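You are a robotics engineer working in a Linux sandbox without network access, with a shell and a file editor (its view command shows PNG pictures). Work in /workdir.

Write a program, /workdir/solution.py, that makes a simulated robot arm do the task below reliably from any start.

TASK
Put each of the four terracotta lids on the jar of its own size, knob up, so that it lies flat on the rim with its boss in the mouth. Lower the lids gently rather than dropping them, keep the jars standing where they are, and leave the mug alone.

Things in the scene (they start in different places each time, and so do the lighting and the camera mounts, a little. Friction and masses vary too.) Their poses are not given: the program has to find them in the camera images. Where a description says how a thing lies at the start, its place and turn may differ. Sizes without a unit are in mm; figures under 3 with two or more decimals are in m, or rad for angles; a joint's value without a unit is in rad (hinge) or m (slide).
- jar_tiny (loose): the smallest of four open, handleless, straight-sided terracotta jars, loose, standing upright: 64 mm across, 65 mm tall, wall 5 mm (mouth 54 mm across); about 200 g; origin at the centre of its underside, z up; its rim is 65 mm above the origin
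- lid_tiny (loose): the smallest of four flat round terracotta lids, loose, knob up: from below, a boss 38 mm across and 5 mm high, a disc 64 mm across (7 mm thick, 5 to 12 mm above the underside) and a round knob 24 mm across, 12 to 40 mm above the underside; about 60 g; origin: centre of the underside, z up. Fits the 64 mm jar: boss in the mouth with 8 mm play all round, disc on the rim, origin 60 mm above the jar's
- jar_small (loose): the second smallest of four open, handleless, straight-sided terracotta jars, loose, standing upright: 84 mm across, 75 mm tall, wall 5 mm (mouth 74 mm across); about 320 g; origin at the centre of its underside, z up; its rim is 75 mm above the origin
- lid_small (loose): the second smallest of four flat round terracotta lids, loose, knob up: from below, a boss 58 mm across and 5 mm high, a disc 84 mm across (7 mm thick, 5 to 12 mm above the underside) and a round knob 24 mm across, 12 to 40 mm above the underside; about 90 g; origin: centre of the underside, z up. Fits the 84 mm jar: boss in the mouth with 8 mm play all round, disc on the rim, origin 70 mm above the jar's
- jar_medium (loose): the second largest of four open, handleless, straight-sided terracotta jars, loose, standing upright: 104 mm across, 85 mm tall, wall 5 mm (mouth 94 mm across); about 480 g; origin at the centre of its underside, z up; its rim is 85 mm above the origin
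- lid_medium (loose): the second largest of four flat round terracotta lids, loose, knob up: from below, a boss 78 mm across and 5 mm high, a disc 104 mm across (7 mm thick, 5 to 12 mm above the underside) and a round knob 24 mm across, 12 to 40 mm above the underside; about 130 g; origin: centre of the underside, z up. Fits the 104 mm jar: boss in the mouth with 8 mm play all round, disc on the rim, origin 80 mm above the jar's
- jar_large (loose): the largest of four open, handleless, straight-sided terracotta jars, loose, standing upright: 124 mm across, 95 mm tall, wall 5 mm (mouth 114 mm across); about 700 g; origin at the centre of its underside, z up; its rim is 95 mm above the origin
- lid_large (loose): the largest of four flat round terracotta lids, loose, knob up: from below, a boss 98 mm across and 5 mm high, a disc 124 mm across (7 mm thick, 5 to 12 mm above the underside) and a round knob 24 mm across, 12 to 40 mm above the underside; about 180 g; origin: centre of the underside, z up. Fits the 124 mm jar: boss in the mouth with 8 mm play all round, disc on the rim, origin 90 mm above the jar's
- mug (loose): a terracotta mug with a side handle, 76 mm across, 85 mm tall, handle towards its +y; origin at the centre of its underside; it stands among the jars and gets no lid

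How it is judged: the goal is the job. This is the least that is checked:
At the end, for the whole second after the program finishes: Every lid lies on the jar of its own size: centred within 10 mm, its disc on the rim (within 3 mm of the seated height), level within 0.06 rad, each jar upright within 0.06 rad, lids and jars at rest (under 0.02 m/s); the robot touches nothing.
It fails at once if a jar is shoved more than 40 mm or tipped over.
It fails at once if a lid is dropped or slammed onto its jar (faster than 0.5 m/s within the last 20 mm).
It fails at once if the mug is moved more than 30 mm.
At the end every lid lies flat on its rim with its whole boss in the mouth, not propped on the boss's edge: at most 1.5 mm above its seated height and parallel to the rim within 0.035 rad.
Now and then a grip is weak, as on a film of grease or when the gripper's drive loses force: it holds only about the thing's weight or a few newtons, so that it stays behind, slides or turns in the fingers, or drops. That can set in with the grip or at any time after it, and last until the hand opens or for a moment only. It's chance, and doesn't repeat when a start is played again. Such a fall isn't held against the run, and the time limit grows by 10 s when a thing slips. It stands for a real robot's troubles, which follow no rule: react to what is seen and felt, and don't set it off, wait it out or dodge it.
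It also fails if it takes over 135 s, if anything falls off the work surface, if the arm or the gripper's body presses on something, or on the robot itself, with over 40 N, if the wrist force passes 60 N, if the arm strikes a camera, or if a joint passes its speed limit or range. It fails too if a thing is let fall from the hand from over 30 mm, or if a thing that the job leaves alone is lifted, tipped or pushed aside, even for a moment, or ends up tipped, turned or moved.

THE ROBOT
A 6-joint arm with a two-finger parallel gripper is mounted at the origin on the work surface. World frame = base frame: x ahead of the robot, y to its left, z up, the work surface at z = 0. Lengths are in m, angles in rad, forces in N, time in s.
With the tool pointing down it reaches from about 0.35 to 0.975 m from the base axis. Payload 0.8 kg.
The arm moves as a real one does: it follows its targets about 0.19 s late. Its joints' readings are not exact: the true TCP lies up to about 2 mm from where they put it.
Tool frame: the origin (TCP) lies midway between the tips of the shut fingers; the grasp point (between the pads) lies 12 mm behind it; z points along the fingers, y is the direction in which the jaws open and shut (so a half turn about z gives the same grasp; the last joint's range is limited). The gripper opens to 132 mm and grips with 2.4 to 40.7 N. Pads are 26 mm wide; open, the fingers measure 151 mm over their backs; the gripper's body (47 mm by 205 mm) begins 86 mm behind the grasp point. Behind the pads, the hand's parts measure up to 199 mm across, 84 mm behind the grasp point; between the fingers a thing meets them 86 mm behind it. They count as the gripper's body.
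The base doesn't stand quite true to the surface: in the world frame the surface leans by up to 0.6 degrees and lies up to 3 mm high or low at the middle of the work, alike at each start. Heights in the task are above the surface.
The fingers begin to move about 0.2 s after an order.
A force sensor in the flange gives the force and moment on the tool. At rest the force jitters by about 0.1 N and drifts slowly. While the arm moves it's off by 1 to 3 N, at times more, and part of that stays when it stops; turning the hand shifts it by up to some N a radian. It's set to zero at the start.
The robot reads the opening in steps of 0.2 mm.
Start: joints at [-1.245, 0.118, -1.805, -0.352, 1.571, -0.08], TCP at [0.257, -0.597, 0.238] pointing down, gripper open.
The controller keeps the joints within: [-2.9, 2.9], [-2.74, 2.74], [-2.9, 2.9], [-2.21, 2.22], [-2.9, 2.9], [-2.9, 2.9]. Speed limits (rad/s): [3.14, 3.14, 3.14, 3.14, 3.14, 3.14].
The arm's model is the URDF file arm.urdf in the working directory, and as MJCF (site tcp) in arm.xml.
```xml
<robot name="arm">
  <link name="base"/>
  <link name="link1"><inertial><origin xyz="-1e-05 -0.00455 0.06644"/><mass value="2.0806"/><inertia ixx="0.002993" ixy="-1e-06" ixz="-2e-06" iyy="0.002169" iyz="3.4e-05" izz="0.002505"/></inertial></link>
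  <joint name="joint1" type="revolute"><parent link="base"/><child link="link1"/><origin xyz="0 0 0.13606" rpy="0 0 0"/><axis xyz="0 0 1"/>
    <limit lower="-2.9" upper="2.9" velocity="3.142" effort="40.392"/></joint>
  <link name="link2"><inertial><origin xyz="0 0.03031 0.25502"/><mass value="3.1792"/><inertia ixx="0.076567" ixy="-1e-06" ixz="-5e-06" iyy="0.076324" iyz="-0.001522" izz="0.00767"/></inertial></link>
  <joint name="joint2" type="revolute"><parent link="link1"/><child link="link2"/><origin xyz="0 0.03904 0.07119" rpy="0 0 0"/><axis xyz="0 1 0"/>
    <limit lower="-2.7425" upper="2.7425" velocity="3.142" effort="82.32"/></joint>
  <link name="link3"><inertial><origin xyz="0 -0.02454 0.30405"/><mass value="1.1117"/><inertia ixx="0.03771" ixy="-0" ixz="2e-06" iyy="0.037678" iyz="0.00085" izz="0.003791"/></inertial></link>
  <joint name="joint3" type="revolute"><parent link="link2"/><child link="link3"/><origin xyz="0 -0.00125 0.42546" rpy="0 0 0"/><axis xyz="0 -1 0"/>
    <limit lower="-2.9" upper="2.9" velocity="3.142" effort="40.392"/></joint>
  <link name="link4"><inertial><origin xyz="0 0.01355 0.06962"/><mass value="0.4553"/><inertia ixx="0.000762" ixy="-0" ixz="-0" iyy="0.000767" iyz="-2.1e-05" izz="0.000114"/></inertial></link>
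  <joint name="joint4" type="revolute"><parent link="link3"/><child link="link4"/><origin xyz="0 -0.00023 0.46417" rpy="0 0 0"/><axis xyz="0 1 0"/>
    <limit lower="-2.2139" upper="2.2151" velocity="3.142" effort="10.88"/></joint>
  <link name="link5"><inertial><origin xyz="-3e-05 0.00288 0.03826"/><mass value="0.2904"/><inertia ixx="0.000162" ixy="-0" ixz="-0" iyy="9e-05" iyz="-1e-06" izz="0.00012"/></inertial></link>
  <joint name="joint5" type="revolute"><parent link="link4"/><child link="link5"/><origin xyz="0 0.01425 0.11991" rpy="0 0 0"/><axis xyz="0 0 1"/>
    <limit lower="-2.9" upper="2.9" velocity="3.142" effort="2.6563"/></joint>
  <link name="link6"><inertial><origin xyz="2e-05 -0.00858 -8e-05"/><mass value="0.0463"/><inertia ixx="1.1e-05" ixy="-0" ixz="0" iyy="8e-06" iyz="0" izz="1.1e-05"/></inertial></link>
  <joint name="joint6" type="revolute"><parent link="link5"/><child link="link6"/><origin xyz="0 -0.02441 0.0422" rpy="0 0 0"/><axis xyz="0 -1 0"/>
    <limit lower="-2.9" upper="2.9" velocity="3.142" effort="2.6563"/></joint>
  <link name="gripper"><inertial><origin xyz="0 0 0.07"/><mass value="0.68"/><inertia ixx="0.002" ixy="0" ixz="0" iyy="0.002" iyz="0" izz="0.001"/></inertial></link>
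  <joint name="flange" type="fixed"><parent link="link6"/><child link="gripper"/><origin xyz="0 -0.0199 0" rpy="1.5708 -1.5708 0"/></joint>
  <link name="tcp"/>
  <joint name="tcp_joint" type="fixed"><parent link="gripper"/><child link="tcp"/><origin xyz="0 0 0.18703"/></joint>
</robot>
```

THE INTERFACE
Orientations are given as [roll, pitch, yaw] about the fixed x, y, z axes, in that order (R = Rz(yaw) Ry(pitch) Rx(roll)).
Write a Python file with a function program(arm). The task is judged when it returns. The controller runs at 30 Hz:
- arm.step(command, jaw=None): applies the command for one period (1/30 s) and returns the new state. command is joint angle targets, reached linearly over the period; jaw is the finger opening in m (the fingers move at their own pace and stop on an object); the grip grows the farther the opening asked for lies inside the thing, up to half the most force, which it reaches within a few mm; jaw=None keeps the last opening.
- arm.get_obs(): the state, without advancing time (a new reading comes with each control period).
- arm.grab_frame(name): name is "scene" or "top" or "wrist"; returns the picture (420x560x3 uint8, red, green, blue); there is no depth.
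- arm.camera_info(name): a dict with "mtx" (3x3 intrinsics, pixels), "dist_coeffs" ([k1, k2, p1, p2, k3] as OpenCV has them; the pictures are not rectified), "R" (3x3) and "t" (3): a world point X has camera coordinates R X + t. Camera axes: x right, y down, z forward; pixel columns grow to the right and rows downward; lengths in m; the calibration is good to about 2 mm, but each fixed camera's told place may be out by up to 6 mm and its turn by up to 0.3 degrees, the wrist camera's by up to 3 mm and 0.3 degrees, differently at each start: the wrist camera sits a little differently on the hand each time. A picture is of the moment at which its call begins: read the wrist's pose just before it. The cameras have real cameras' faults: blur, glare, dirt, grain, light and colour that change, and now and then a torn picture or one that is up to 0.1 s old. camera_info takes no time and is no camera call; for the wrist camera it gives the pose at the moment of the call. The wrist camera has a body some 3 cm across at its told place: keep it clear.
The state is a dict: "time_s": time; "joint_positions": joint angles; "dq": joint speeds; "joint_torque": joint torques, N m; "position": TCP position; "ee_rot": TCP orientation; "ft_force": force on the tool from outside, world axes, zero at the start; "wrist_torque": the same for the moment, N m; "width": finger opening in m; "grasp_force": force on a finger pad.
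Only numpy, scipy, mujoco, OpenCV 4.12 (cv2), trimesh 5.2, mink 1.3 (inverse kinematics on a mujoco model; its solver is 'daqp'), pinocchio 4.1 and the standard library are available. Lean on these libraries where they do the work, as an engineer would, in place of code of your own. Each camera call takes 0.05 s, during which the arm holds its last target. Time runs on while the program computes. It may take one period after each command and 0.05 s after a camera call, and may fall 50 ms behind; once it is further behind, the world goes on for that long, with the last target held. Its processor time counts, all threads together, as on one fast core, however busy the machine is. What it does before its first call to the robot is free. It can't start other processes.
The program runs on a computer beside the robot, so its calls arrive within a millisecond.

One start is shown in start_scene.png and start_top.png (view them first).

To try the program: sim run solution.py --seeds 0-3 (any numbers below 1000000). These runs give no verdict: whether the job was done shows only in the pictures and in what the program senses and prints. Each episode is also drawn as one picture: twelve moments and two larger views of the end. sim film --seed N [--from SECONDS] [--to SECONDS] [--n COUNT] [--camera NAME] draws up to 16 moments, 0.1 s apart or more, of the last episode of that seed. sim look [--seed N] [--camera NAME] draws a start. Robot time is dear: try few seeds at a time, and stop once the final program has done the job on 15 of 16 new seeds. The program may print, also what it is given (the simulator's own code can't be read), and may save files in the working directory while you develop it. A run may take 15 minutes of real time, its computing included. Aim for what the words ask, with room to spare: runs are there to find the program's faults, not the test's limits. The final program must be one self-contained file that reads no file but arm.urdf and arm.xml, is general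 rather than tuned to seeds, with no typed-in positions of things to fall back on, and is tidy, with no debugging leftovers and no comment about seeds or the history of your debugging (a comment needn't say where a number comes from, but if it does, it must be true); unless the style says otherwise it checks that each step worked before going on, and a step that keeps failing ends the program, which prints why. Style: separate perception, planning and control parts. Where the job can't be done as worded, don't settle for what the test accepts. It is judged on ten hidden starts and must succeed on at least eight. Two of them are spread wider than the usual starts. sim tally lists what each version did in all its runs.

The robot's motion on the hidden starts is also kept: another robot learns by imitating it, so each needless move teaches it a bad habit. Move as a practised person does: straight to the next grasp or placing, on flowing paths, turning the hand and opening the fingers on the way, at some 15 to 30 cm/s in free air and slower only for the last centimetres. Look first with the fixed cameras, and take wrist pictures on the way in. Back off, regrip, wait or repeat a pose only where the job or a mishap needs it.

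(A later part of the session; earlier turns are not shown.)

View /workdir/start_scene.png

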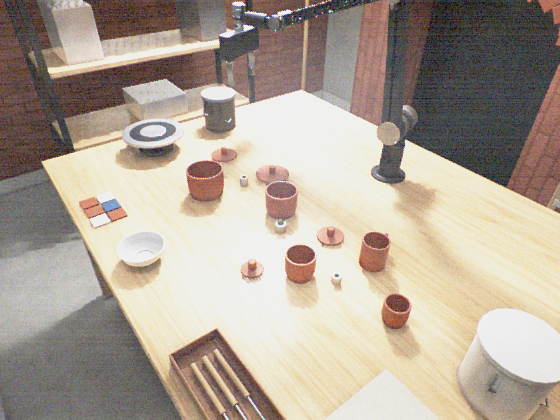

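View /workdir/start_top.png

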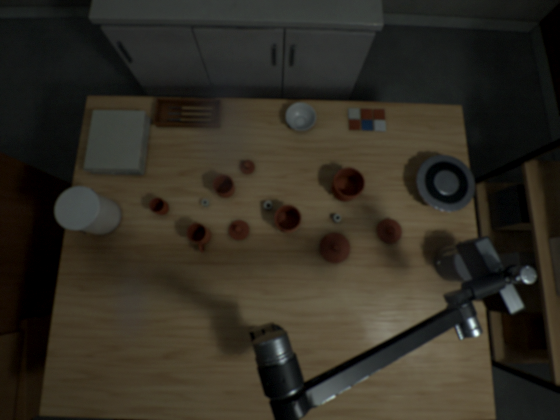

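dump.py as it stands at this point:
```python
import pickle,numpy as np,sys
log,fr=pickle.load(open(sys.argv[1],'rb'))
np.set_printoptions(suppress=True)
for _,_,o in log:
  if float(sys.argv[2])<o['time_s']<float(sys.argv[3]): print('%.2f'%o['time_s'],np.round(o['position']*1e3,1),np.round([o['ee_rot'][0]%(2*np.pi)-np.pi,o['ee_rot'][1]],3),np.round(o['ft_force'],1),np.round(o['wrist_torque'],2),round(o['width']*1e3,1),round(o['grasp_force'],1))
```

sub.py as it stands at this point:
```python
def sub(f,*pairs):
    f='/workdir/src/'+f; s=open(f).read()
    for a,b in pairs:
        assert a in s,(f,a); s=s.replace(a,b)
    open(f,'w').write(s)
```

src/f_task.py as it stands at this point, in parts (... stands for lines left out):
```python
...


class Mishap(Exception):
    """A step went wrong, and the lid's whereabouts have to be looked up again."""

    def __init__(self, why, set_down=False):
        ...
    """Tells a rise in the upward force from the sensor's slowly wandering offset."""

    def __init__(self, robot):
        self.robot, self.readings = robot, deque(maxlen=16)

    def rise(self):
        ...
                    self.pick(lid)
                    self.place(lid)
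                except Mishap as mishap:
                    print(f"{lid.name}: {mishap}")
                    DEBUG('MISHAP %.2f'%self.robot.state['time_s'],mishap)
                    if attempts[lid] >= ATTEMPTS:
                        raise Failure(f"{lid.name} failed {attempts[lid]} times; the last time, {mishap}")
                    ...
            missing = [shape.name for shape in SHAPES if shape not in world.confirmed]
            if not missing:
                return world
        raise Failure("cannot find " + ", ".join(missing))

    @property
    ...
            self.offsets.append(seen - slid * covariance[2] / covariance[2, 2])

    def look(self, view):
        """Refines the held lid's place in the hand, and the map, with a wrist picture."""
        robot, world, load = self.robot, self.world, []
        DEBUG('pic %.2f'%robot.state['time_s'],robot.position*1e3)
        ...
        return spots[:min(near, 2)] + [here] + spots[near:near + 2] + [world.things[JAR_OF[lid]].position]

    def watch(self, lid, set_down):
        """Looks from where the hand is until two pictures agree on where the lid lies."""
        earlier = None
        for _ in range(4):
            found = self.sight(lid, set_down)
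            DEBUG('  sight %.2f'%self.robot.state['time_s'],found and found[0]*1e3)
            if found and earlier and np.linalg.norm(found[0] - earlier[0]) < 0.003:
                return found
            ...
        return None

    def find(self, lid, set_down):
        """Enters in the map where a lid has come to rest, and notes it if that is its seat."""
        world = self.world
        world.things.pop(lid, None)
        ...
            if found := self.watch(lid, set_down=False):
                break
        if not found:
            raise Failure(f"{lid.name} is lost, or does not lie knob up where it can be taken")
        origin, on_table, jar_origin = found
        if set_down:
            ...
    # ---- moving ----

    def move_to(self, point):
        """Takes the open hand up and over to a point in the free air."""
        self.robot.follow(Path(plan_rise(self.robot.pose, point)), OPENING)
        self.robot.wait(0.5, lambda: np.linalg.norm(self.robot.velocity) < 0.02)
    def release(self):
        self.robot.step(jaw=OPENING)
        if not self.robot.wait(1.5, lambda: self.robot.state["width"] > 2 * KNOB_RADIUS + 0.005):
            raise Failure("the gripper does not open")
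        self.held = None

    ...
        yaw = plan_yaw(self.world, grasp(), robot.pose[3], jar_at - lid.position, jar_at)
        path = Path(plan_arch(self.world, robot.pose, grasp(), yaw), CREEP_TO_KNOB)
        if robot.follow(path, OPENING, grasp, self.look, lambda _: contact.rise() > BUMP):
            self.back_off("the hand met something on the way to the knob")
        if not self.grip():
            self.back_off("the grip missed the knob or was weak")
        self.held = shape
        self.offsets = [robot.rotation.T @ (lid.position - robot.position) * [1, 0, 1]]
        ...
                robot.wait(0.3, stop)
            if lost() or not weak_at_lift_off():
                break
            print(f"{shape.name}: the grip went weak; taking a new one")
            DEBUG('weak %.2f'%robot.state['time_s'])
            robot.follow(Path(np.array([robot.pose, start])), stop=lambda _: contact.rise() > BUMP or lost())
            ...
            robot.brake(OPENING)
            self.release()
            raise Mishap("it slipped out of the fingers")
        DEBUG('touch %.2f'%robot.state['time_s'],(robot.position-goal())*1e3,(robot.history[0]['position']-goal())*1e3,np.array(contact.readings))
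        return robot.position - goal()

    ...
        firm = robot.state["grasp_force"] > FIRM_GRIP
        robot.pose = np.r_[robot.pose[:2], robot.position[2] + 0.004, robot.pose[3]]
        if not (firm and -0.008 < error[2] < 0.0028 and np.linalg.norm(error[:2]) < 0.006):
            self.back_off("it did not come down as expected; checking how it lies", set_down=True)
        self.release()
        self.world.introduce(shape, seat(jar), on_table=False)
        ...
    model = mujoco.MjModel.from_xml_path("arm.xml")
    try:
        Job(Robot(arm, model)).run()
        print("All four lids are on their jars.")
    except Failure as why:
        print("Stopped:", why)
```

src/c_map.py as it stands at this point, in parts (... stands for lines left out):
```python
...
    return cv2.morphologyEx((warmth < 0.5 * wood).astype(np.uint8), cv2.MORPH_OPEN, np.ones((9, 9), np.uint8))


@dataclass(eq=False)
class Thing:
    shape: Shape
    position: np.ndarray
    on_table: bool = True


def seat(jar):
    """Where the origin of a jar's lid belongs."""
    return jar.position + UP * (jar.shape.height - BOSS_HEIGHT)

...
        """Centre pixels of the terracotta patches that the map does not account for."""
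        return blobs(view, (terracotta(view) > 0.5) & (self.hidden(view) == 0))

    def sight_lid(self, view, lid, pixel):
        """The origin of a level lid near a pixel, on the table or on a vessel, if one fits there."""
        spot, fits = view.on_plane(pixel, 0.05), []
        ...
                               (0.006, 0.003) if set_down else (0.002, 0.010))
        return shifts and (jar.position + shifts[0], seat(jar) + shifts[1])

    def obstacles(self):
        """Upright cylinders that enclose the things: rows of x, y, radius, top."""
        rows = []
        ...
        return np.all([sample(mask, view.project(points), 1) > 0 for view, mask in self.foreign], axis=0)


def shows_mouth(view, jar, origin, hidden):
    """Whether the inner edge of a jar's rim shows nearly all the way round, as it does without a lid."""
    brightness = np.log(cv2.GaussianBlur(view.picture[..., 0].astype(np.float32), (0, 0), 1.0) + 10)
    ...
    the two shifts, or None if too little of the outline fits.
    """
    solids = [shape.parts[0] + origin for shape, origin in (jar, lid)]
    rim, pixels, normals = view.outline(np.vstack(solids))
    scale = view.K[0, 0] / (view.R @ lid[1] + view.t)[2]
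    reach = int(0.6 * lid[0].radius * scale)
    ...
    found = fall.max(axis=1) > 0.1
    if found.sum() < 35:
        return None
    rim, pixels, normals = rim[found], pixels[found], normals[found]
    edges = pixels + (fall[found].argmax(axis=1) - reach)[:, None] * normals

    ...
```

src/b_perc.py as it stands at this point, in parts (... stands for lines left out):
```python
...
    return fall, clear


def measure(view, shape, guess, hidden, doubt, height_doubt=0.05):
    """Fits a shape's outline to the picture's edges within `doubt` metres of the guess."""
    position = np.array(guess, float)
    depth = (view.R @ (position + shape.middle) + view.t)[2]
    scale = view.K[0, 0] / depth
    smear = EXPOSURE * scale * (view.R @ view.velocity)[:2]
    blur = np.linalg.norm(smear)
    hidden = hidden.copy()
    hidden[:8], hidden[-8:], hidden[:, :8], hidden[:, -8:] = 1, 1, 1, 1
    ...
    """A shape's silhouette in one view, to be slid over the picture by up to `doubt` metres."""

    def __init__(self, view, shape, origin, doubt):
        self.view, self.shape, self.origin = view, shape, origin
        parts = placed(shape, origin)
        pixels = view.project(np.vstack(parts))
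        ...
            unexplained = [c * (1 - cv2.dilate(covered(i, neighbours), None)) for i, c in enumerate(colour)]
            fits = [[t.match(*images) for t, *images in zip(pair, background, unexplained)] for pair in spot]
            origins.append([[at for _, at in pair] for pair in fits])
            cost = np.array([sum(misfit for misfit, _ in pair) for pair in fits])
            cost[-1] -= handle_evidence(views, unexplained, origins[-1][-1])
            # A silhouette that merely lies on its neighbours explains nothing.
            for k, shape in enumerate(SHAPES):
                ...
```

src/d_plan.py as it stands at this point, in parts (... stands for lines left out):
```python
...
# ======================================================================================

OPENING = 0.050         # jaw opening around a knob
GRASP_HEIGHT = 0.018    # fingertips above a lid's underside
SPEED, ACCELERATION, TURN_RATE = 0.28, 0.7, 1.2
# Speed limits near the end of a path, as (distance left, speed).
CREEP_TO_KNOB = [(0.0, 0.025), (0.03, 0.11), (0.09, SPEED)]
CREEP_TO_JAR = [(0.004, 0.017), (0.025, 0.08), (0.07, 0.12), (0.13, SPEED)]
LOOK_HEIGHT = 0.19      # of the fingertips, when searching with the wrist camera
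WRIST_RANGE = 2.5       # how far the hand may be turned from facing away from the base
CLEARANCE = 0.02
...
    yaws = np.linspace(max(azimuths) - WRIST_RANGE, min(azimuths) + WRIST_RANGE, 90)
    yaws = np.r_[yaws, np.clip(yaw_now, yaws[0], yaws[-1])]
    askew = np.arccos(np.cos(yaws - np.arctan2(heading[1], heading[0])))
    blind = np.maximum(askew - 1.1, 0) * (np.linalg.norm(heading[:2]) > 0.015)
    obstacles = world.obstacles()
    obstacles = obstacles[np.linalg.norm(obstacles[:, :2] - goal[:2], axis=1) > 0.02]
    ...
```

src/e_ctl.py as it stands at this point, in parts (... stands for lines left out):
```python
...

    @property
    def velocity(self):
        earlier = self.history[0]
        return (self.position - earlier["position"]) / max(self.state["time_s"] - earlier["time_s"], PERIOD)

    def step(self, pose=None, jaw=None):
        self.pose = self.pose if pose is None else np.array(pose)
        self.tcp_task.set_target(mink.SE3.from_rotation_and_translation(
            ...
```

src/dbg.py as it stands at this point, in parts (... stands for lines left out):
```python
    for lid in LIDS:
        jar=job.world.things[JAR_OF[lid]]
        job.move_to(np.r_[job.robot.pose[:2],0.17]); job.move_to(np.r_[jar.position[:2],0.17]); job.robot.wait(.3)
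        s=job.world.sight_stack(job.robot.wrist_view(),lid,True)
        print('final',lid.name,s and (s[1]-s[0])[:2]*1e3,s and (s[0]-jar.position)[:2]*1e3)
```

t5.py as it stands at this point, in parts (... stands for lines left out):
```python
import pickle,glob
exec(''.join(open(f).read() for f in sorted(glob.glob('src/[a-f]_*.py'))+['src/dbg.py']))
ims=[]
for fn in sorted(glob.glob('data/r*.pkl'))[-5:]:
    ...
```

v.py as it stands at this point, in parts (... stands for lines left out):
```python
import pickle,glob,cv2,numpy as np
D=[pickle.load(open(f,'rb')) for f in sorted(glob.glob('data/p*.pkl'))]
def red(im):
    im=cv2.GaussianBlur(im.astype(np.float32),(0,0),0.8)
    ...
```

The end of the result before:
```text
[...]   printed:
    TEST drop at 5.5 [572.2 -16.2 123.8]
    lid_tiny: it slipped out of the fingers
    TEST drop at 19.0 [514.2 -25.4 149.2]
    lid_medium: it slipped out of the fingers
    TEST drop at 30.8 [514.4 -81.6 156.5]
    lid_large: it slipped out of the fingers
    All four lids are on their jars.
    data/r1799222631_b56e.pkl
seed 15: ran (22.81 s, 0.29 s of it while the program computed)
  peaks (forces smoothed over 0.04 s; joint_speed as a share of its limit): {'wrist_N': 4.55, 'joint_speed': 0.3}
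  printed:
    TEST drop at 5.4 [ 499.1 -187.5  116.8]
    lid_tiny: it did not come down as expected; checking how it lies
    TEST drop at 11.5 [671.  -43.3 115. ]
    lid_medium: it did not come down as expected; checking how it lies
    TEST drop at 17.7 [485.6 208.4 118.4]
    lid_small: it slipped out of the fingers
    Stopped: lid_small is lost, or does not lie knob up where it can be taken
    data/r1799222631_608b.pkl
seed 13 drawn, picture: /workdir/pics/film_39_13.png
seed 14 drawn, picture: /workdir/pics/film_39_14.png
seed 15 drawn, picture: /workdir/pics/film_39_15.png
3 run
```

```bash
cd /workdir; python3 dump.py data/r1799222525_6371.pkl 41.5 43.2 | awk 'NR%3==0'; tail -50 data/r1799222631_430f.txt | uniq | cut -c1-120 | tail -32;  tail -42 data/r1799222631_608b.txt | cut -c1-120; python3 pl.py data/r1799222631_430f.pkl 4 30; cp b.png c.png;  python3 pl.py data/r1799222631_608b.pkl 17 30; python3 -c "
import cv2,numpy as np
cv2.imwrite('b.png',np.vstack([cv2.imread(n)[:1176] for n in ('c.png','b.png')]))"
```

View /workdir/b.png

```text
41.58 [311.  321.4 106. ] [ 0.004 -0.003] [ 0.5  0.3 -1.7] [ 0.04  0.04 -0.  ] 23.5 20.3
41.67 [312.3 316.6 109.8] [0.003 0.003] [ 1.5  0.5 -1.1] [-0.02  0.08 -0.03] 23.5 20.3
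41.77 [314.5 313.1 113.9] [-0.003  0.007] [ 1.5  0.6 -1.2] [-0.05  0.01 -0.06] 23.5 20.3
41.88 [314.3 311.7 115. ] [-0.     0.005] [ 1.   0.3 -1.7] [-0.03  0.03 -0.02] 23.5 20.3
41.98 [315.1 311.8 116. ] [-0.002  0.002] [ 1.4  0.7 -1.6] [-0.03  0.01 -0.02] 23.5 20.3
42.08 [314.2 310.8 114.5] [0.001 0.003] [ 0.7  0.7 -1.7] [-0.04  0.03 -0.03] 23.5 20.3
42.17 [314.6 311.1 114.4] [-0.003  0.   ] [ 0.5  1.  -1.5] [-0.06  0.05 -0.04] 23.5 20.4
42.27 [315.2 311.6 113.6] [-0.005 -0.001] [ 0.5  0.2 -1.1] [-0.01  0.03 -0.03] 23.5 20.4
42.38 [314.5 311.1 110.7] [-0.002 -0.   ] [ 1.   0.5 -0.4] [-0.01  0.1  -0.03] 23.5 20.3
42.48 [314.6 311.3 108.8] [-0.001 -0.   ] [ 0.9  0.6 -0.8] [-0.02  0.06 -0.02] 23.5 20.4
42.58 [314.5 311.2 107. ] [-0.001 -0.   ] [ 0.8  0.4 -0.7] [ 0.01  0.06 -0.  ] 23.5 20.4
42.67 [314.5 311.2 105.9] [0. 0.] [ 1.4  0.1 -1. ] [-0.    0.07 -0.03] 23.5 20.4
42.77 [314.7 311.4 105.8] [-0.001 -0.   ] [ 0.8  0.3 -0.9] [ 0.01  0.06 -0.01] 23.5 20.3
42.88 [314.8 311.5 105.8] [-0.001 -0.   ] [ 1.   0.1 -0.8] [-0.01  0.06 -0.02] 23.5 20.4
42.98 [314.7 311.4 105.8] [-0.  0.] [ 1.4  0.4 -0.8] [ 0.04 -0.01 -0.01] 23.5 20.4
43.08 [313.7 310.7 105.8] [0.004 0.001] [ 1.   0.  -0.1] [-0.01  0.06 -0.01] 25.9 0.0
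43.17 [313.5 310.6 106.7] [0.004 0.001] [1.2 0.2 0. ] [-0.01  0.02 -0.03] 42.4 0.0
  sight 5.88 None
  spots [[ 432.3 -176.5   10. ]
 [ 101.8 -918.3   10. ]
 [  20.  -922.7   10. ]]
  sight 8.13 None
  sight 8.28 None
  sight 8.43 None
  sight 8.58 None
  mouth 0.989010989010989
  sight 9.97 None
  mouth 0.989010989010989
  sight 10.12 None
  mouth 0.989010989010989
  sight 10.27 None
  mouth 0.989010989010989
  sight 10.42 None
  sight 14.60 None
  sight 14.75 None
  sight 14.90 None
  sight 15.05 None
  sight 16.00 None
  sight 16.15 None
  sight 16.30 None
  sight 16.45 None
  mouth 0.989010989010989
  sight 20.73 None
  mouth 0.989010989010989
  sight 20.88 None
  mouth 0.989010989010989
  sight 21.03 None
  mouth 0.989010989010989
  sight 21.18 None
===== lid_small
arch [183.9  70.8] lack 0.0 yaw 0.41
pic 13.21 [670.  -43.4 182.7]
  see jar_large [-0.6 -2.4 -4.2] 0.36 0.86 v8
  see lid_large [-0.1 -1.2  0.7] 0.43 1.00 v8
pic 15.32 [343.6 273.1  68.1]
  see lid_large [-2.8  4.   3.5] 0.46 0.91 v141
  see lid_small [ 0.8 -0.7  3.8] 0.53 0.80 v141
pic 15.68 [331.8 278.5  38.3]
  see lid_large [-0.6 -1.4 -2.4] 0.33 1.00 v66
  see lid_small [-0.3 -0.7  0.8] 0.64 1.00 v66
grip 16.36 0.023549999999999998 20.34910351037979
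arch [ 90.9 141.2] lack 0.0 yaw 0.41
pic 16.39 [330.8 276.4  21.2]
  held [-0.7 -1.5 18.1] [-0.7 -1.5 18.2] 0.61 1.00
  see lid_large [-0.1 -0.9 -1.9] 0.28 0.96 v3
MISHAP 18.48 it slipped out of the fingers
  mouth 0.7605633802816901
  sight 18.48 None
  mouth 0.8333333333333334
  sight 18.62 None
  mouth 0.8831168831168831
  sight 18.77 None
  mouth 0.810126582278481
  sight 18.93 None
  spots []
  mouth 0.8681318681318682
  sight 20.14 None
  mouth 0.8901098901098901
  sight 20.29 None
  mouth 0.9010989010989011
  sight 20.44 None
  mouth 0.8901098901098901
  sight 20.59 None
  mouth 0.8681318681318682
  sight 20.91 None
  mouth 0.8461538461538461
  sight 21.06 None
  mouth 0.8681318681318682
  sight 21.21 None
  mouth 0.8901098901098901
  sight 21.36 None
```

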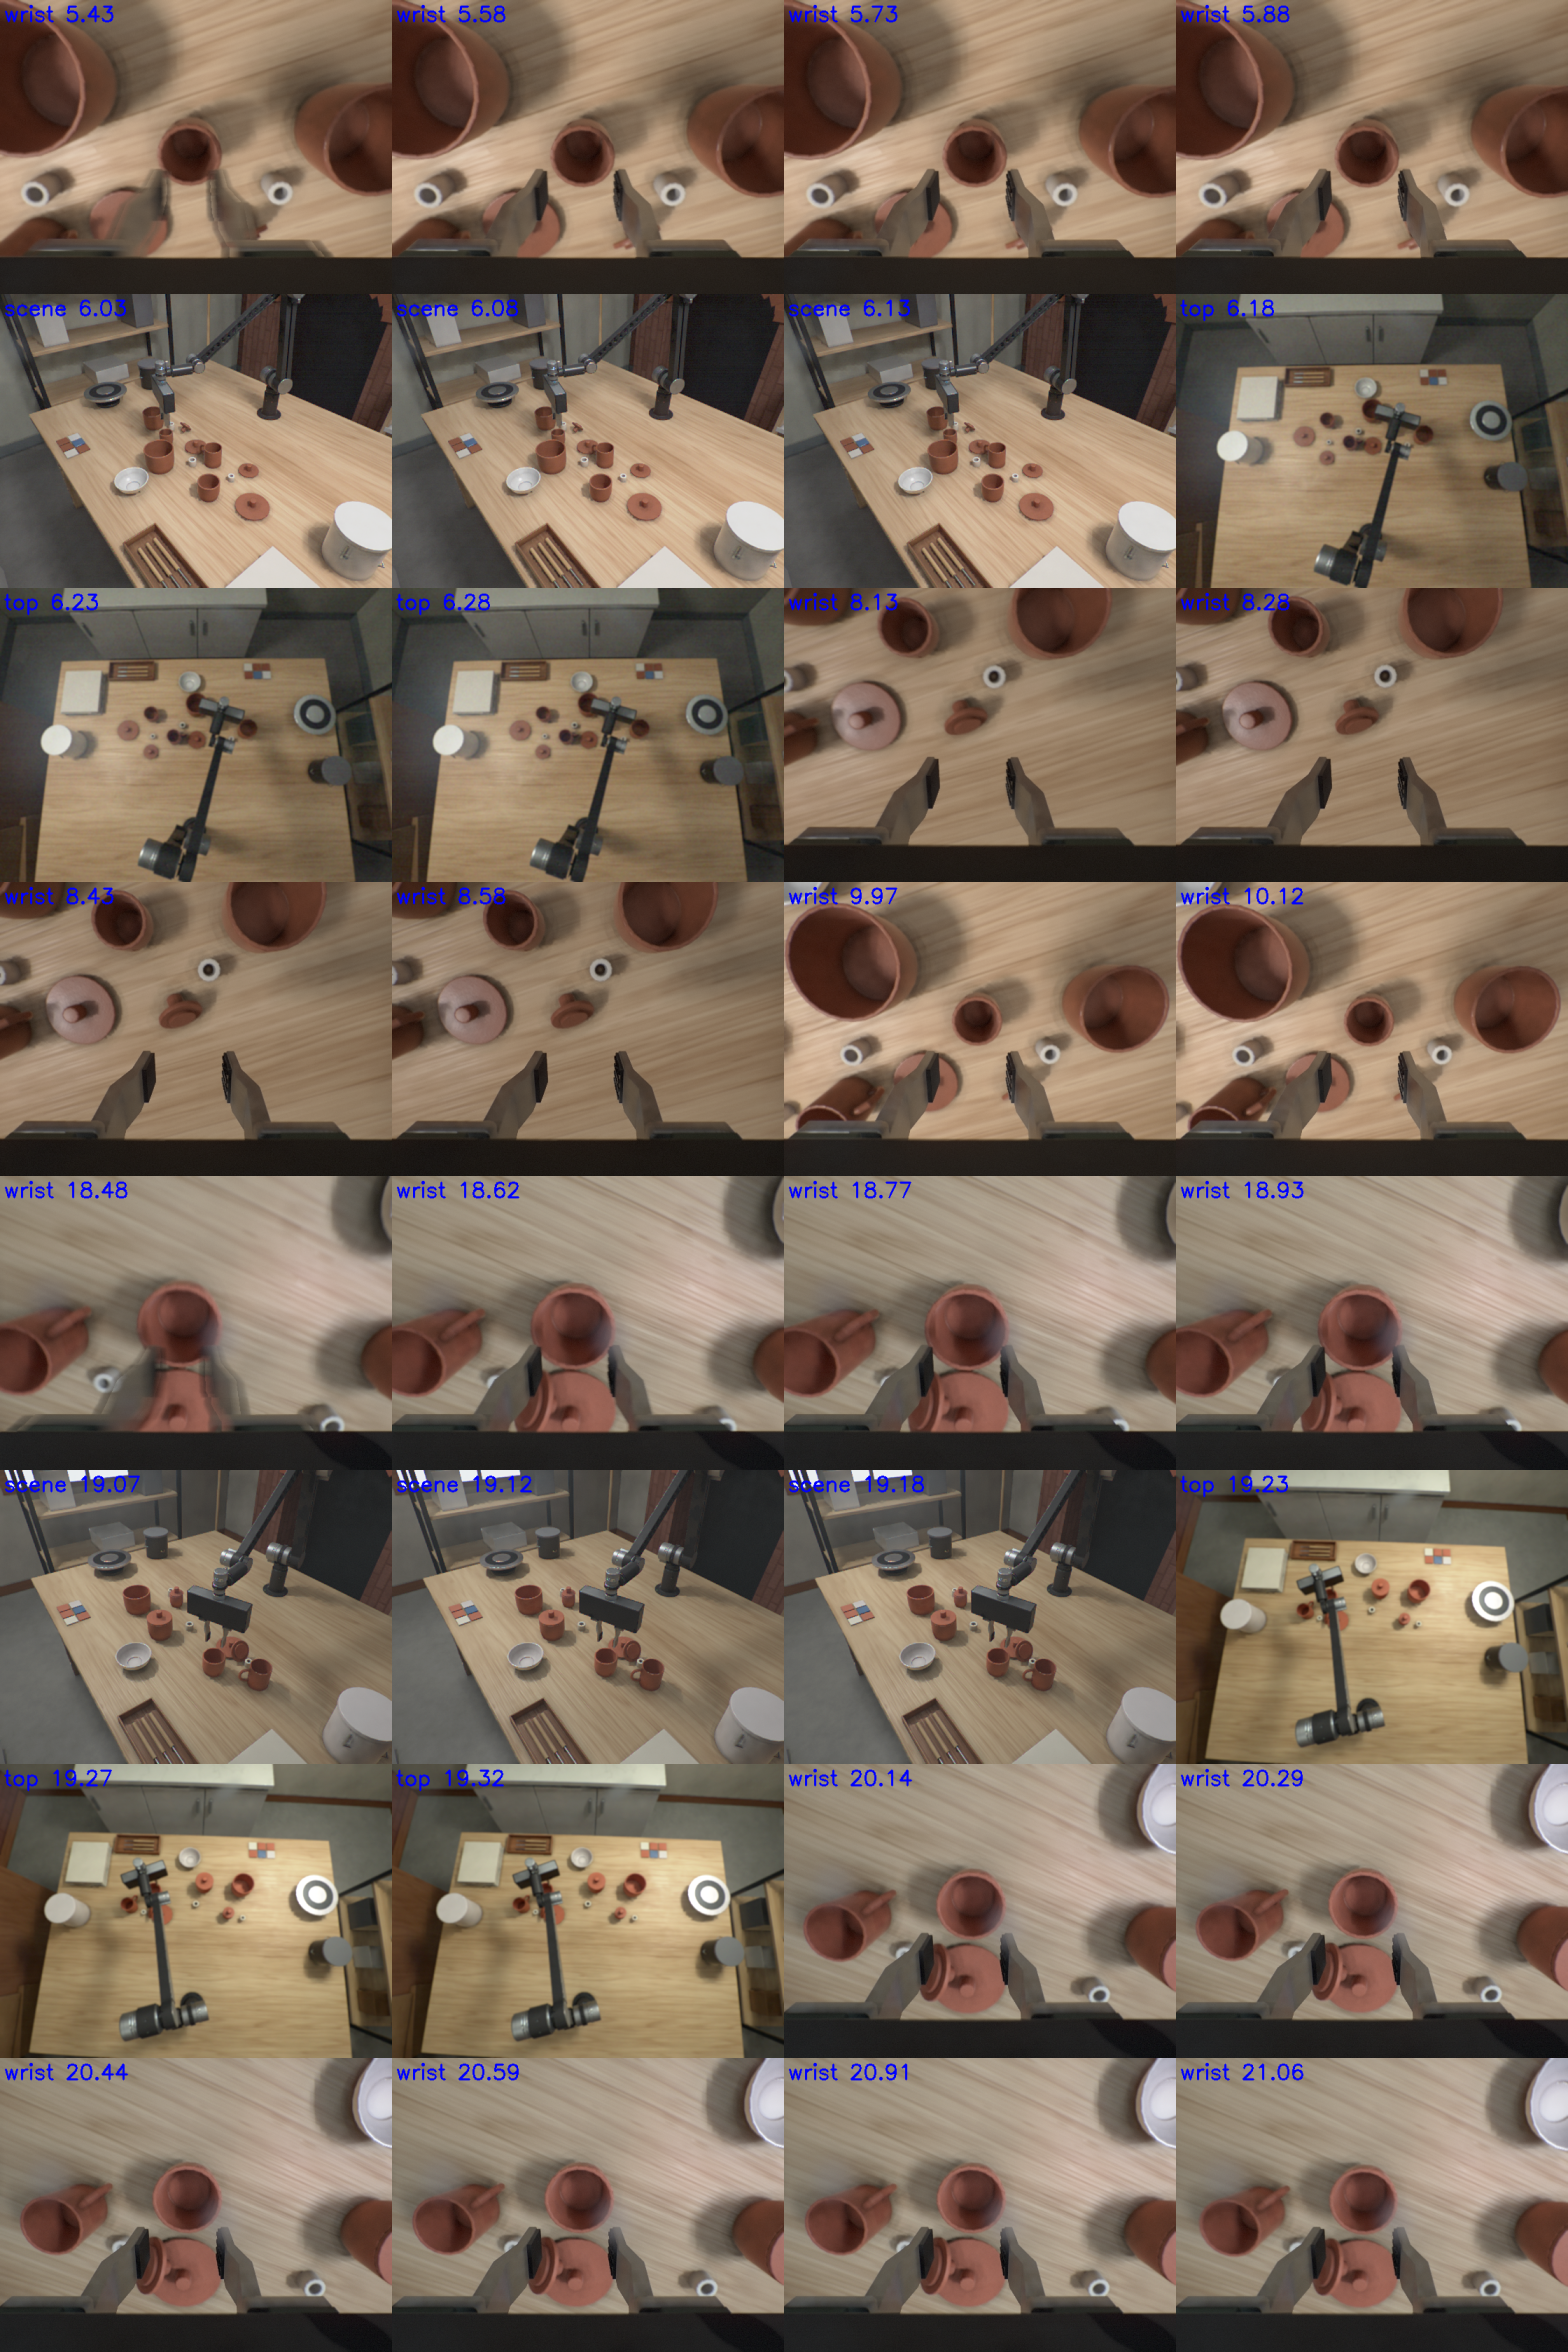

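```bash
cd /workdir; cat > src/f_task.py <<'E'
# ======================================================================================
# Task
# ======================================================================================

ATTEMPTS = 6            # per lid
FIRM_GRIP = 17.0        # pad force, N
EMPTY_WIDTH = 0.018     # the jaws close further than this only when no knob is between them
DESCENT_DRIFT = 0.0012  # joint friction takes the hand this far outwards in a slow descent
TOUCH, PRESS, BUMP = 2.2, 4.0, 8.0      # rises of the upward force, N


class Mishap(Exception):
    """A step went wrong, and the lid's whereabouts have to be looked up again."""

    def __init__(self, why, set_down=False):
        super().__init__(why)
        self.set_down = set_down        # whether the lid was let go while it rested on its jar


class Job:
    def __init__(self, robot):
        self.robot = robot
        self.world = self.survey()
        self.seated = set()
        self.held = None        # a HeldLid while there is one

    def run(self):
        while waiting := [lid for lid in LIDS if lid not in self.seated]:
            self.put_on(plan_order(self.world, waiting, self.robot.position)[0])
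        self.move_to(self.robot.pose[:3] + UP * 0.06)
        DEBUG('end'); FINAL(self)

    def put_on(self, lid):
        for _ in range(ATTEMPTS):
            DEBUG('=====',lid.name)
            try:
                self.pick(lid)
                self.carry(lid)
                self.set_down(lid)
            except Mishap as mishap:
                print(f"{lid.name}: {mishap}")
                DEBUG('MISHAP %.2f'%self.robot.state['time_s'],mishap)
                self.find(lid, mishap.set_down)
            if lid in self.seated:
                return
        raise Failure(f"{lid.name} is not on its jar after {ATTEMPTS} attempts")

    # ---- looking ----

    def survey(self):
        for _ in range(3):
            world = World(self.robot.fixed_view("top"), self.robot.fixed_view("scene"))
            missing = [shape.name for shape in SHAPES if shape not in world.confirmed]
            if not missing:
                return world
        raise Failure("cannot find " + ", ".join(missing))

    def look(self, view):
        """Refines the held lid's place in the hand, and the map, with a wrist picture."""
        robot, world = self.robot, self.world
        DEBUG('pic %.2f'%robot.state['time_s'],robot.position*1e3)
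        load = self.held.observe(view, world, robot.position, robot.rotation) if self.held else []
        world.observe(view, [shape for shape, thing in world.things.items()
                             if thing.on_table and shape is not MUG and LID_OF.get(shape) not in self.seated], load)

    def watch(self, lid, set_down=False):
        """Looks from where the hand is until two pictures agree on where the lid lies."""
        earlier = None
        for _ in range(4):
            found = self.world.sight_loose_lid(self.robot.wrist_view(), lid, set_down)
            DEBUG('  sight %.2f'%self.robot.state['time_s'],found and found.origin*1e3)
            if found and earlier and np.linalg.norm(found.origin - earlier.origin) < 0.003:
                return found
            earlier = found
            self.robot.wait(0.1)
        return None

    def places_to_look(self, lid):
        """Where a lid may have got to: near the hand where a fixed camera sees something new,
        where it was last held, or on its jar."""
        robot, world = self.robot, self.world

        def distance(spot):
            return np.linalg.norm((spot - self.last_held)[:2])

        spots = [view.on_plane(pixel, 0.01) for view in map(robot.fixed_view, ("scene", "top"))
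                 for pixel in world.leftovers(view)]
        DEBUG('  spots',np.array(spots)*1e3)
        places = []
        for spot in sorted(spots, key=distance)[:3] + [self.last_held, world.things[JAR_OF[lid]].position]:
            if distance(spot) < 0.35 and all(np.linalg.norm((spot - place)[:2]) > 0.04 for place in places):
                places.append(spot)
        return places

    def find(self, lid, set_down):
        """Enters in the map where a lid has come to rest, and notes it if that is its seat."""
        world = self.world
        world.things.pop(lid, None)
        found = self.watch(lid, set_down)
        for spot in [] if found else self.places_to_look(lid):
            self.move_to(np.r_[spot[:2], LOOK_HEIGHT])
            if found := self.watch(lid, set_down and np.linalg.norm((spot - self.last_held)[:2]) < 0.04):
                break
        if not found:
            raise Failure(f"{lid.name} is lost, or does not lie knob up where it can be taken")
        world.introduce(lid, found.origin, found.on_table)
        if found.jar_origin is not None:
            world.introduce(JAR_OF[lid], found.jar_origin, on_table=True)
            if np.linalg.norm((found.origin - found.jar_origin)[:2]) < PLAY - 0.002:
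                self.seated.add(lid)

    # ---- hand ----

    def move_to(self, point):
        """Takes the open hand up and over to a point in the free air."""
        self.robot.follow(Path(plan_rise(self.robot.pose, point)), OPENING)
        self.robot.wait(0.5, lambda: np.linalg.norm(self.robot.velocity) < 0.02)

    def grip_is_firm(self):
        state = self.robot.state
        return state["grasp_force"] > FIRM_GRIP and abs(state["width"] - 2 * KNOB_RADIUS) < 0.005

    def hand_is_empty(self):
        return self.robot.state["width"] < EMPTY_WIDTH

    def grip(self):
        self.robot.step(jaw=0.0)
        self.robot.wait(0.9, lambda: self.grip_is_firm() or self.hand_is_empty())
        DEBUG('grip %.2f'%self.robot.state['time_s'],self.robot.state['width'],self.robot.state['grasp_force'])
        if not self.grip_is_firm():
            self.back_off("the grip missed the knob or was weak")

    def release(self):
        self.robot.step(jaw=OPENING)
        if not self.robot.wait(1.5, lambda: self.robot.state["width"] > 2 * KNOB_RADIUS + 0.005):
            raise Failure("the gripper does not open")

    def back_off(self, why, set_down=False):
        self.last_held, self.held = self.robot.position, None
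        self.release()
        self.move_to(self.robot.pose[:3] + UP * 0.07)
        raise Mishap(why, set_down)

    def check_still_held(self):
        if self.hand_is_empty():
            self.last_held, self.held = self.robot.position, None
            self.robot.brake(OPENING)
            self.release()
            raise Mishap("it slipped out of the fingers")

    # ---- the three steps ----

    def pick(self, shape):
        robot, world = self.robot, self.world
        lid, jar = world.things[shape], world.things[JAR_OF[shape]]

        def grasp():
            return lid.position + UP * GRASP_HEIGHT

        yaw = plan_yaw(world, grasp(), robot.pose[3], jar.position - lid.position, jar.position)
        path = Path(plan_arch(world, robot.pose, grasp(), yaw), CREEP_TO_KNOB)
        if robot.follow(path, OPENING, grasp, self.look, lambda _: robot.force_rise() > BUMP):
            self.back_off("the hand met something on the way to the knob")
        self.grip()
        self.held = HeldLid(shape, robot.rotation.T @ (lid.position - robot.position) * [1, 0, 1])
        del world.things[shape]

    def regrip(self, pose):
        """Goes back down to where the lid was taken and grips it anew."""
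        robot = self.robot
        robot.follow(Path(np.array([robot.pose, pose])),
                     stop=lambda _: robot.force_rise() > BUMP or self.hand_is_empty())
        self.release()
        robot.follow(Path(np.array([robot.pose, pose])))
        self.grip()

    def over_seat(self, offset):
        """The TCP position that seats the held lid, if its origin is at `offset` in the tool frame."""
        jar = self.world.things[JAR_OF[self.held.shape]]
        return seat(jar) - Rotation.from_euler("xyz", [np.pi, 0, self.robot.pose[3]]).apply(offset)

    def aim(self, yaw=None):
        jar = self.world.things[JAR_OF[self.held.shape]]
        outwards = jar.position * [1, 1, 0] / np.linalg.norm(jar.position)
        return self.over_seat(self.held.offset) - DESCENT_DRIFT * outwards

    def carry(self, shape):
        """Takes the held lid over to its jar and lowers it until it touches."""
        robot, taken_at = self.robot, self.robot.pose

        def weak_at_lift_off():
            return not self.grip_is_firm() and np.linalg.norm(robot.position - taken_at[:3]) < 0.01

        def stop(remaining=0.0):
            return robot.force_rise() > (TOUCH if remaining < 0.03 else BUMP) or self.hand_is_empty() or weak_at_lift_off()

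        for _ in range(ATTEMPTS):
            path = Path(plan_carry(self.world, robot.pose, self.aim(), shape), CREEP_TO_JAR, OVERRUN)
            stopped = robot.follow(path, None, self.aim, self.look, stop) or robot.wait(0.3, stop)
            self.check_still_held()
            error = robot.position - self.aim()
            if weak_at_lift_off():
                print(f"{shape.name}: the grip went weak; taking a new one")
                DEBUG('weak %.2f'%robot.state['time_s'])
                self.regrip(taken_at)
            elif not stopped:
                raise Failure(f"{shape.name} meets no rim where its jar should be")
            elif np.linalg.norm(error[:2]) < 0.015:
                return
        raise Failure(f"{shape.name} cannot be brought to its jar")

    def set_down(self, shape):
        """Lets go of the lid. One that rests at its seat's height has its boss in the mouth."""
        robot, unloaded = self.robot, self.robot.resting_force()

        def seated():
            error = robot.position - self.over_seat(self.held.offset)
            return -0.006 < error[2] + self.held.slide < 0.0026 and np.linalg.norm(error[:2]) < 0.006

        def rests():
            return robot.recent_force() - unloaded > PRESS or self.hand_is_empty()

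        DEBUG('touch %.2f'%robot.state['time_s'],(robot.position-self.over_seat(self.held.offset))*1e3,(robot.history[-3]['position']-self.over_seat(self.held.offset))*1e3,self.held.slide)
        if not seated():
            # An early touch may be the sensor's error: make sure that the lid is borne.
            end = np.r_[self.aim()[:2], min(robot.pose[2], self.aim()[2]), robot.pose[3]]
            path = Path(np.array([robot.pose, end]), CREEP_TO_JAR[:1], OVERRUN)
            if not (robot.follow(path, stop=lambda _: rests()) or robot.wait(0.3, rests)):
                raise Failure(f"{shape.name} meets no rim where its jar should be")
            self.check_still_held()
        sure = seated() and self.grip_is_firm()
        # Easing off as the fingers open keeps the arm from springing into the lid.
        robot.pose = np.r_[robot.pose[:2], robot.position[2] + 0.005, robot.pose[3]]
        if not sure:
            self.back_off("it did not come down as expected; checking how it lies", set_down=True)
        self.release()
        self.held = None
        self.world.introduce(shape, seat(self.world.things[JAR_OF[shape]]), on_table=False)
        self.seated.add(shape)


def program(arm):
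    model = mujoco.MjModel.from_xml_path("arm.xml")
    try:
        Job(Robot(arm, model)).run()
        print("All four lids are on their jars.")
    except Failure as why:
        print("Stopped:", why)
E
python3 - <<'E'
from sub import sub
sub('f_task.py',("def aim(self, yaw=None):\n","def aim(self):\n        \"\"\"The TCP position to steer for with the held lid.\"\"\"\n"),
("""    def over_seat(self, offset):
        \"\"\"The TCP position that seats the held lid, if its origin is at `offset` in the tool frame.\"\"\"""","""    def over_seat(self):
        \"\"\"The TCP position that seats the held lid.\"\"\""""),
(".apply(offset)",".apply(self.held.offset)"),("self.over_seat(self.held.offset)","self.over_seat()"),
("        self.held = None        # a HeldLid while there is one\n","        self.held = None        # a HeldLid while there is one\n        self.last_held = None   # where the hand was at the latest mishap\n"))
s=open('src/c_map.py').read()
i=s.index('    def sight_lid'); j=s.index('    def obstacles')
s=s[:i]+'''    def sight_loose_lid(self, view, lid, set_down):
        """Where a wrist picture shows a lid that is not in the map, or None."""
        for pixel in [] if set_down else self.leftovers(view):
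            if found := self.sight_near(view, lid, pixel):
                return found
        return self.sight_on_jar(view, lid, set_down)

    def sight_near(self, view, lid, pixel):
        """Tries a level lid near a pixel, on the table and on the vessels thereabouts."""
        spot, hidden, fits = view.on_plane(pixel, 0.05), self.hidden(view), []
        rims = [shape.height for shape, thing in self.things.items() if shape not in LIDS
                and np.linalg.norm((thing.position - spot)[:2]) < shape.radius + lid.radius + 0.03]
        for support in [0.0] + rims:
            height = self.table_height(spot) + support
            guess = view.on_plane(pixel, height + lid.middle[2]) - lid.middle
            sighting = measure(view, lid, guess, hidden, lid.radius, 0.01)
            if sighting and sighting.seen > 0.3 and sighting.agreement > 0.7:
                origin = self.corrected(view, sighting.position)
                rise, spread = origin[2] - height, sighting.covariance[2]
                DEBUG('  fit',support,origin*1e3,height*1e3,sighting.seen,sighting.agreement)
                if support == 0 and abs(rise) < 0.003 + np.sqrt(spread[2]):
                    fits.append((sighting.seen, LooseLid(origin - rise * spread / spread[2], on_table=True)))
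                elif abs(rise) < 0.015:
                    fits.append((sighting.seen, LooseLid(origin, on_table=False)))
        return max(fits, key=lambda fit: fit[0])[1] if fits else None

    def sight_on_jar(self, view, lid, set_down):
        """Tries the lid on its own jar, if the camera is over that.

        A lid that was set down is where the map has the jar, and the jar is in doubt. With
        a lid that fell it is the other way round.
        """
        jar = self.things[JAR_OF[lid]]
        hidden, origin = self.hidden(view, [lid, jar.shape]), self.as_told(view, jar.position)
        if np.linalg.norm((origin - view.centre)[:2]) > 0.12 or not view.sees(seat(jar), -40):
            return None
        if not set_down and shows_mouth(view, jar.shape, origin, hidden):
            return None
        shifts = measure_stack(view, (jar.shape, origin), (lid, self.as_told(view, seat(jar))), hidden,
                               (0.006, 0.003) if set_down else (0.002, 0.010))
        return shifts and LooseLid(seat(jar) + shifts[1], on_table=False, jar_origin=jar.position + shifts[0])

'''+s[j:]
# helpers that look at pictures go before the map
k=s.index('def shows_mouth'); s=s[k:]+s[:k]
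s+='''class HeldLid:
    """Keeps track of a lid's origin in the tool frame."""

    def __init__(self, shape, offset):
        self.shape, self.offsets, self.gripped_depth = shape, [offset], offset[2]

    @property
    def offset(self):
        return np.median(self.offsets[-3:], axis=0)

    @property
    def slide(self):
        """How far the lid seems to have slid down the pads."""
        return self.offset[2] - self.gripped_depth

    def observe(self, view, world, position, rotation):
        """Measures the lid in a wrist picture; returns its parts as that picture shows them."""
        origin = world.as_told(view, position + rotation @ self.offset)
        sighting = measure(view, self.shape, origin, world.hidden(view), 0.012, moves_with_camera=True)
        if sighting and sighting.seen > 0.25 and sighting.agreement > 0.7:
            seen = rotation.T @ (world.corrected(view, sighting.position) - position)
            spread = (rotation.T @ sighting.covariance @ rotation)[2]
            deeper = seen[2] - self.offset[2]
            DEBUG('  held',seen*1e3,self.offset*1e3,'%.2f %.2f'%(sighting.seen,sighting.agreement))
            # The depth is known better than a picture shows it, unless the lid has clearly slid.
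            if abs(deeper) < 0.002 + np.sqrt(spread[2]):
                self.offsets.append(seen - deeper * spread / spread[2])
                origin = sighting.position
            elif 0 < seen[2] - self.gripped_depth < 0.022 and sighting.seen > 0.33 and sighting.agreement > 0.85:
                self.offsets = [seen]
                origin = sighting.position
        return placed(self.shape, origin)


'''
open('src/c_map.py','w').write(s)
sub('c_map.py',("def seat(jar):",'''@dataclass
class LooseLid:
    """A lid found after a mishap. If it lies on its own jar, that jar was measured with it."""
    origin: np.ndarray
    on_table: bool
    jar_origin: np.ndarray = None


def seat(jar):'''),
("""    rim, pixels, normals = view.outline(np.vstack(solids))""","""    _, pixels, normals = view.outline(np.vstack(solids))"""),
("rim, pixels, normals = rim[found], pixels[found], normals[found]","pixels, normals = pixels[found], normals[found]"))
sub('b_perc.py',("height_doubt=0.05):","height_doubt=0.05, moves_with_camera=False):"),
("(view.R @ view.velocity)[:2]\n","(view.R @ view.velocity)[:2] * (not moves_with_camera)\n"),
("        self.view, self.shape, self.origin = view","        self.view, self.shape, self.origin = view"),
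("""            cost = np.array([sum(misfit for misfit, _ in pair) for pair in fits])
""","""            misfits = np.array([[misfit for misfit, _ in pair] for pair in fits])
            # A view in which no shape fits, for dirt or glare, has no say in which it is.
            least = misfits.min(axis=0)
            cost = np.where(least > 1.5, least, misfits).sum(axis=1)
            DEBUG('least',least)
"""))
sub('d_plan.py',("GRASP_HEIGHT = 0.018 ","GRASP_HEIGHT = 0.020 "),("0.7, 1.2","0.7, 1.5"),("askew - 1.1","askew - 1.2"),
("LOOK_HEIGHT =","OVERRUN = 0.03          # how far below its expected seat a lid is lowered to find the rim\nLOOK_HEIGHT ="))
sub('e_ctl.py',("maxlen=3)","maxlen=16)"),("self.history[0]","self.history[max(-3, -len(self.history))]"),
("    def step(self",'''    def recent_force(self):
        return np.mean([state["ft_force"][2] for state in list(self.history)[-2:]])

    def resting_force(self):
        """The upward force reading of a moment ago: the sensor's wandering offset and the load."""
        return np.median([state["ft_force"][2] for state in list(self.history)[:14]])

    def force_rise(self):
        return self.recent_force() - self.resting_force()

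    def step(self'''))
sub('dbg.py',("s=job.world.sight_stack(job.robot.wrist_view(),lid,True)\n        print('final',lid.name,s and (s[1]-s[0])[:2]*1e3,s and (s[0]-jar.position)[:2]*1e3)","s=job.world.sight_on_jar(job.robot.wrist_view(),lid,True)\n        print('final',lid.name,s and (s.origin-s.jar_origin)[:2]*1e3,s and (s.jar_origin-jar.position)[:2]*1e3)"))
E
cat > t9.py <<'E'
import pickle,glob,sys
exec(''.join(open(f).read() for f in sorted(glob.glob('src/[a-f]_*.py'))+['src/dbg.py']))
rng=np.random.default_rng(0); bad=0;N=0; ims=[]
for fn in sorted(glob.glob('data/p*.pkl')):
    d=pickle.load(open(fn,'rb')); P={n:np.median(d[n][1],0) for n in ('top','scene')}
    V={n:View(n,P[n].astype(np.uint8),d[n][0]) for n in P}; LOG.clear(); W=World(*V.values()); ref={s:t.position for s,t in W.things.items()}
    L=np.array([[float(x) for x in l[7:-1].split()] for l in LOG[-len(identify.gains):]]); print(np.sort(L[:,0]),np.sort(L[:,1]), 'occupied',[s.name for s in LIDS if W.may_be_occupied(ref[s]+rings((0.128,0.116))[None]).any()])
    for k in range(8):
        n=('top','scene')[k%2]; s=SHAPES[rng.integers(9)]; c=V[n].project(ref[s]+s.middle)+rng.normal(0,7,2); r=rng.uniform(15,35); al=rng.uniform(.7,.97)
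        yy,xx=np.mgrid[:420,:560]; a=(al*np.exp(-(((xx-c[0])**2+(yy-c[1])**2)/r**2)**2))[...,None]
        im=P[n]*(1-a)+a*np.median(P[n][150:300,150:400])*rng.uniform(.6,1.2)+a*rng.normal(0,1.5,P[n].shape)
        V2=dict(V); V2[n]=View(n,im.clip(0,255).astype(np.uint8),d[n][0]); W2=World(*V2.values()); N+=1
        e={x.name:round(1e3*np.linalg.norm(W2.things[x].position-ref[x])) if x in W2.confirmed else 999 for x in SHAPES}
        if max(e.values())>6: bad+=1; print('   BAD',n,s.name,round(r),round(al,2),{k:v for k,v in e.items() if v>6})
print(bad,N)
E
OMP_NUM_THREADS=1 python3 t9.py
```

```text
[0.5 0.5 0.6 0.6 0.7 0.9 1.  1.  3.2] [0.4 0.6 0.6 0.6 0.6 0.8 0.8 1.1 1.3] occupied []
[0.5 0.5 0.5 0.5 0.6 0.6 0.8 0.9 1.  2.8 2.8] [0.3 0.3 0.5 0.5 0.5 0.5 0.5 0.6 0.6 2.  2.1] occupied []
[0.5 0.5 0.5 0.8 0.8 0.9 0.9 1.1 1.2 1.7 1.7 2.4 3.7] [0.4 0.4 0.4 0.5 0.5 0.5 0.5 0.6 0.7 4.5 5.7 5.8 6.4] occupied []
[0.6 0.6 0.6 0.6 0.7 0.9 0.9 1.  1.1 2.7 2.8 2.8 3.3] [0.4 0.4 0.5 0.5 0.6 0.6 0.7 0.7 0.7 1.9 1.9 2.  5.3] occupied []
   BAD top jar_small 29 0.95 {'jar_small': 999}
[0.4 0.5 0.5 0.5 0.6 0.7 0.7 0.9 0.9 2.9 3.2 3.6] [0.4 0.5 0.5 0.5 0.5 0.5 0.6 0.6 0.8 1.8 5.7 5.7] occupied []
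[0.5 0.5 0.5 0.5 0.7 0.7 0.8 1.  1.1] [0.5 0.5 0.5 0.5 0.5 0.6 0.7 0.7 1.5] occupied []
[0.4 0.4 0.4 0.5 0.6 0.6 0.6 0.7 0.7 1.6 1.7 1.8 2.  3.  3.1 3.1 3.1 3.1 3.1 3.3 3.3 3.3] [0.5 0.5 0.6 0.8 0.8 0.9 0.9 1.  1.6 1.8 1.8 1.8 1.8 1.8 1.9 1.9 1.9 1.9 1.9 2.  2.1 5.7] occupied []
   BAD top jar_tiny 27 0.89 {'jar_tiny': 999}
   BAD scene jar_small 26 0.75 {'jar_small': 999}
   BAD top jar_large 26 0.93 {'jar_large': 1039}
   BAD top mug 19 0.9 {'mug': 999}
   BAD scene lid_small 32 0.87 {'lid_small': 999}
   BAD top lid_medium 34 0.73 {'lid_medium': 999}
[0.4 0.4 0.5 0.5 0.6 0.7 0.7 0.8 1.  2.4] [0.2 0.4 0.5 0.5 0.6 0.6 0.7 0.8 0.9 3.6] occupied []
[0.5 0.5 0.5 0.5 0.7 0.9 1.  1.  1.1] [0.4 0.4 0.4 0.5 0.5 0.5 0.5 0.6 0.7] occupied []
[0.5 0.5 0.5 0.6 0.6 0.7 0.8 1.  1.  1.4 2.7 3.2] [0.2 0.4 0.6 0.6 0.7 0.7 0.9 1.  1.5 1.6 1.6 2.4] occupied []
   BAD top lid_tiny 22 0.82 {'lid_tiny': 999}
   BAD scene jar_medium 33 0.91 {'jar_medium': 999}
   BAD scene mug 27 0.88 {'mug': 999}
[0.5 0.5 0.5 0.6 0.6 0.6 0.6 0.7 0.7] [0.4 0.5 0.5 0.6 0.7 0.7 0.7 1.1 1.5] occupied []
[0.5 0.5 0.5 0.5 0.6 0.7 0.9 0.9 1.  3.8] [0.4 0.4 0.5 0.5 0.5 0.5 0.7 0.7 0.8 6. ] occupied ['lid_tiny']
[0.5 0.5 0.6 0.6 0.8 0.9 1.  1.  1. ] [0.  0.4 0.4 0.4 0.5 0.6 0.6 0.7 0.7] occupied []
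[0.4 0.5 0.6 0.6 0.6 0.7 0.7 0.9 0.9 3.4] [0.1 0.4 0.5 0.5 0.5 0.5 0.6 0.8 0.8 1.6] occupied []
   BAD top lid_tiny 26 0.85 {'jar_tiny': 999, 'lid_tiny': 342}
   BAD top jar_tiny 33 0.81 {'jar_tiny': 999}
[0.4 0.5 0.5 0.5 0.5 0.6 0.6 0.8 0.8 3.1] [0.5 0.5 0.5 0.6 0.7 0.7 0.7 0.9 1.3 1.7] occupied []
   BAD top mug 26 0.93 {'mug': 999}
[0.4 0.4 0.4 0.6 0.6 0.7 0.7 0.8 0.9] [0.3 0.4 0.4 0.5 0.5 0.5 0.7 0.7 0.8] occupied ['lid_tiny']
13 128
```

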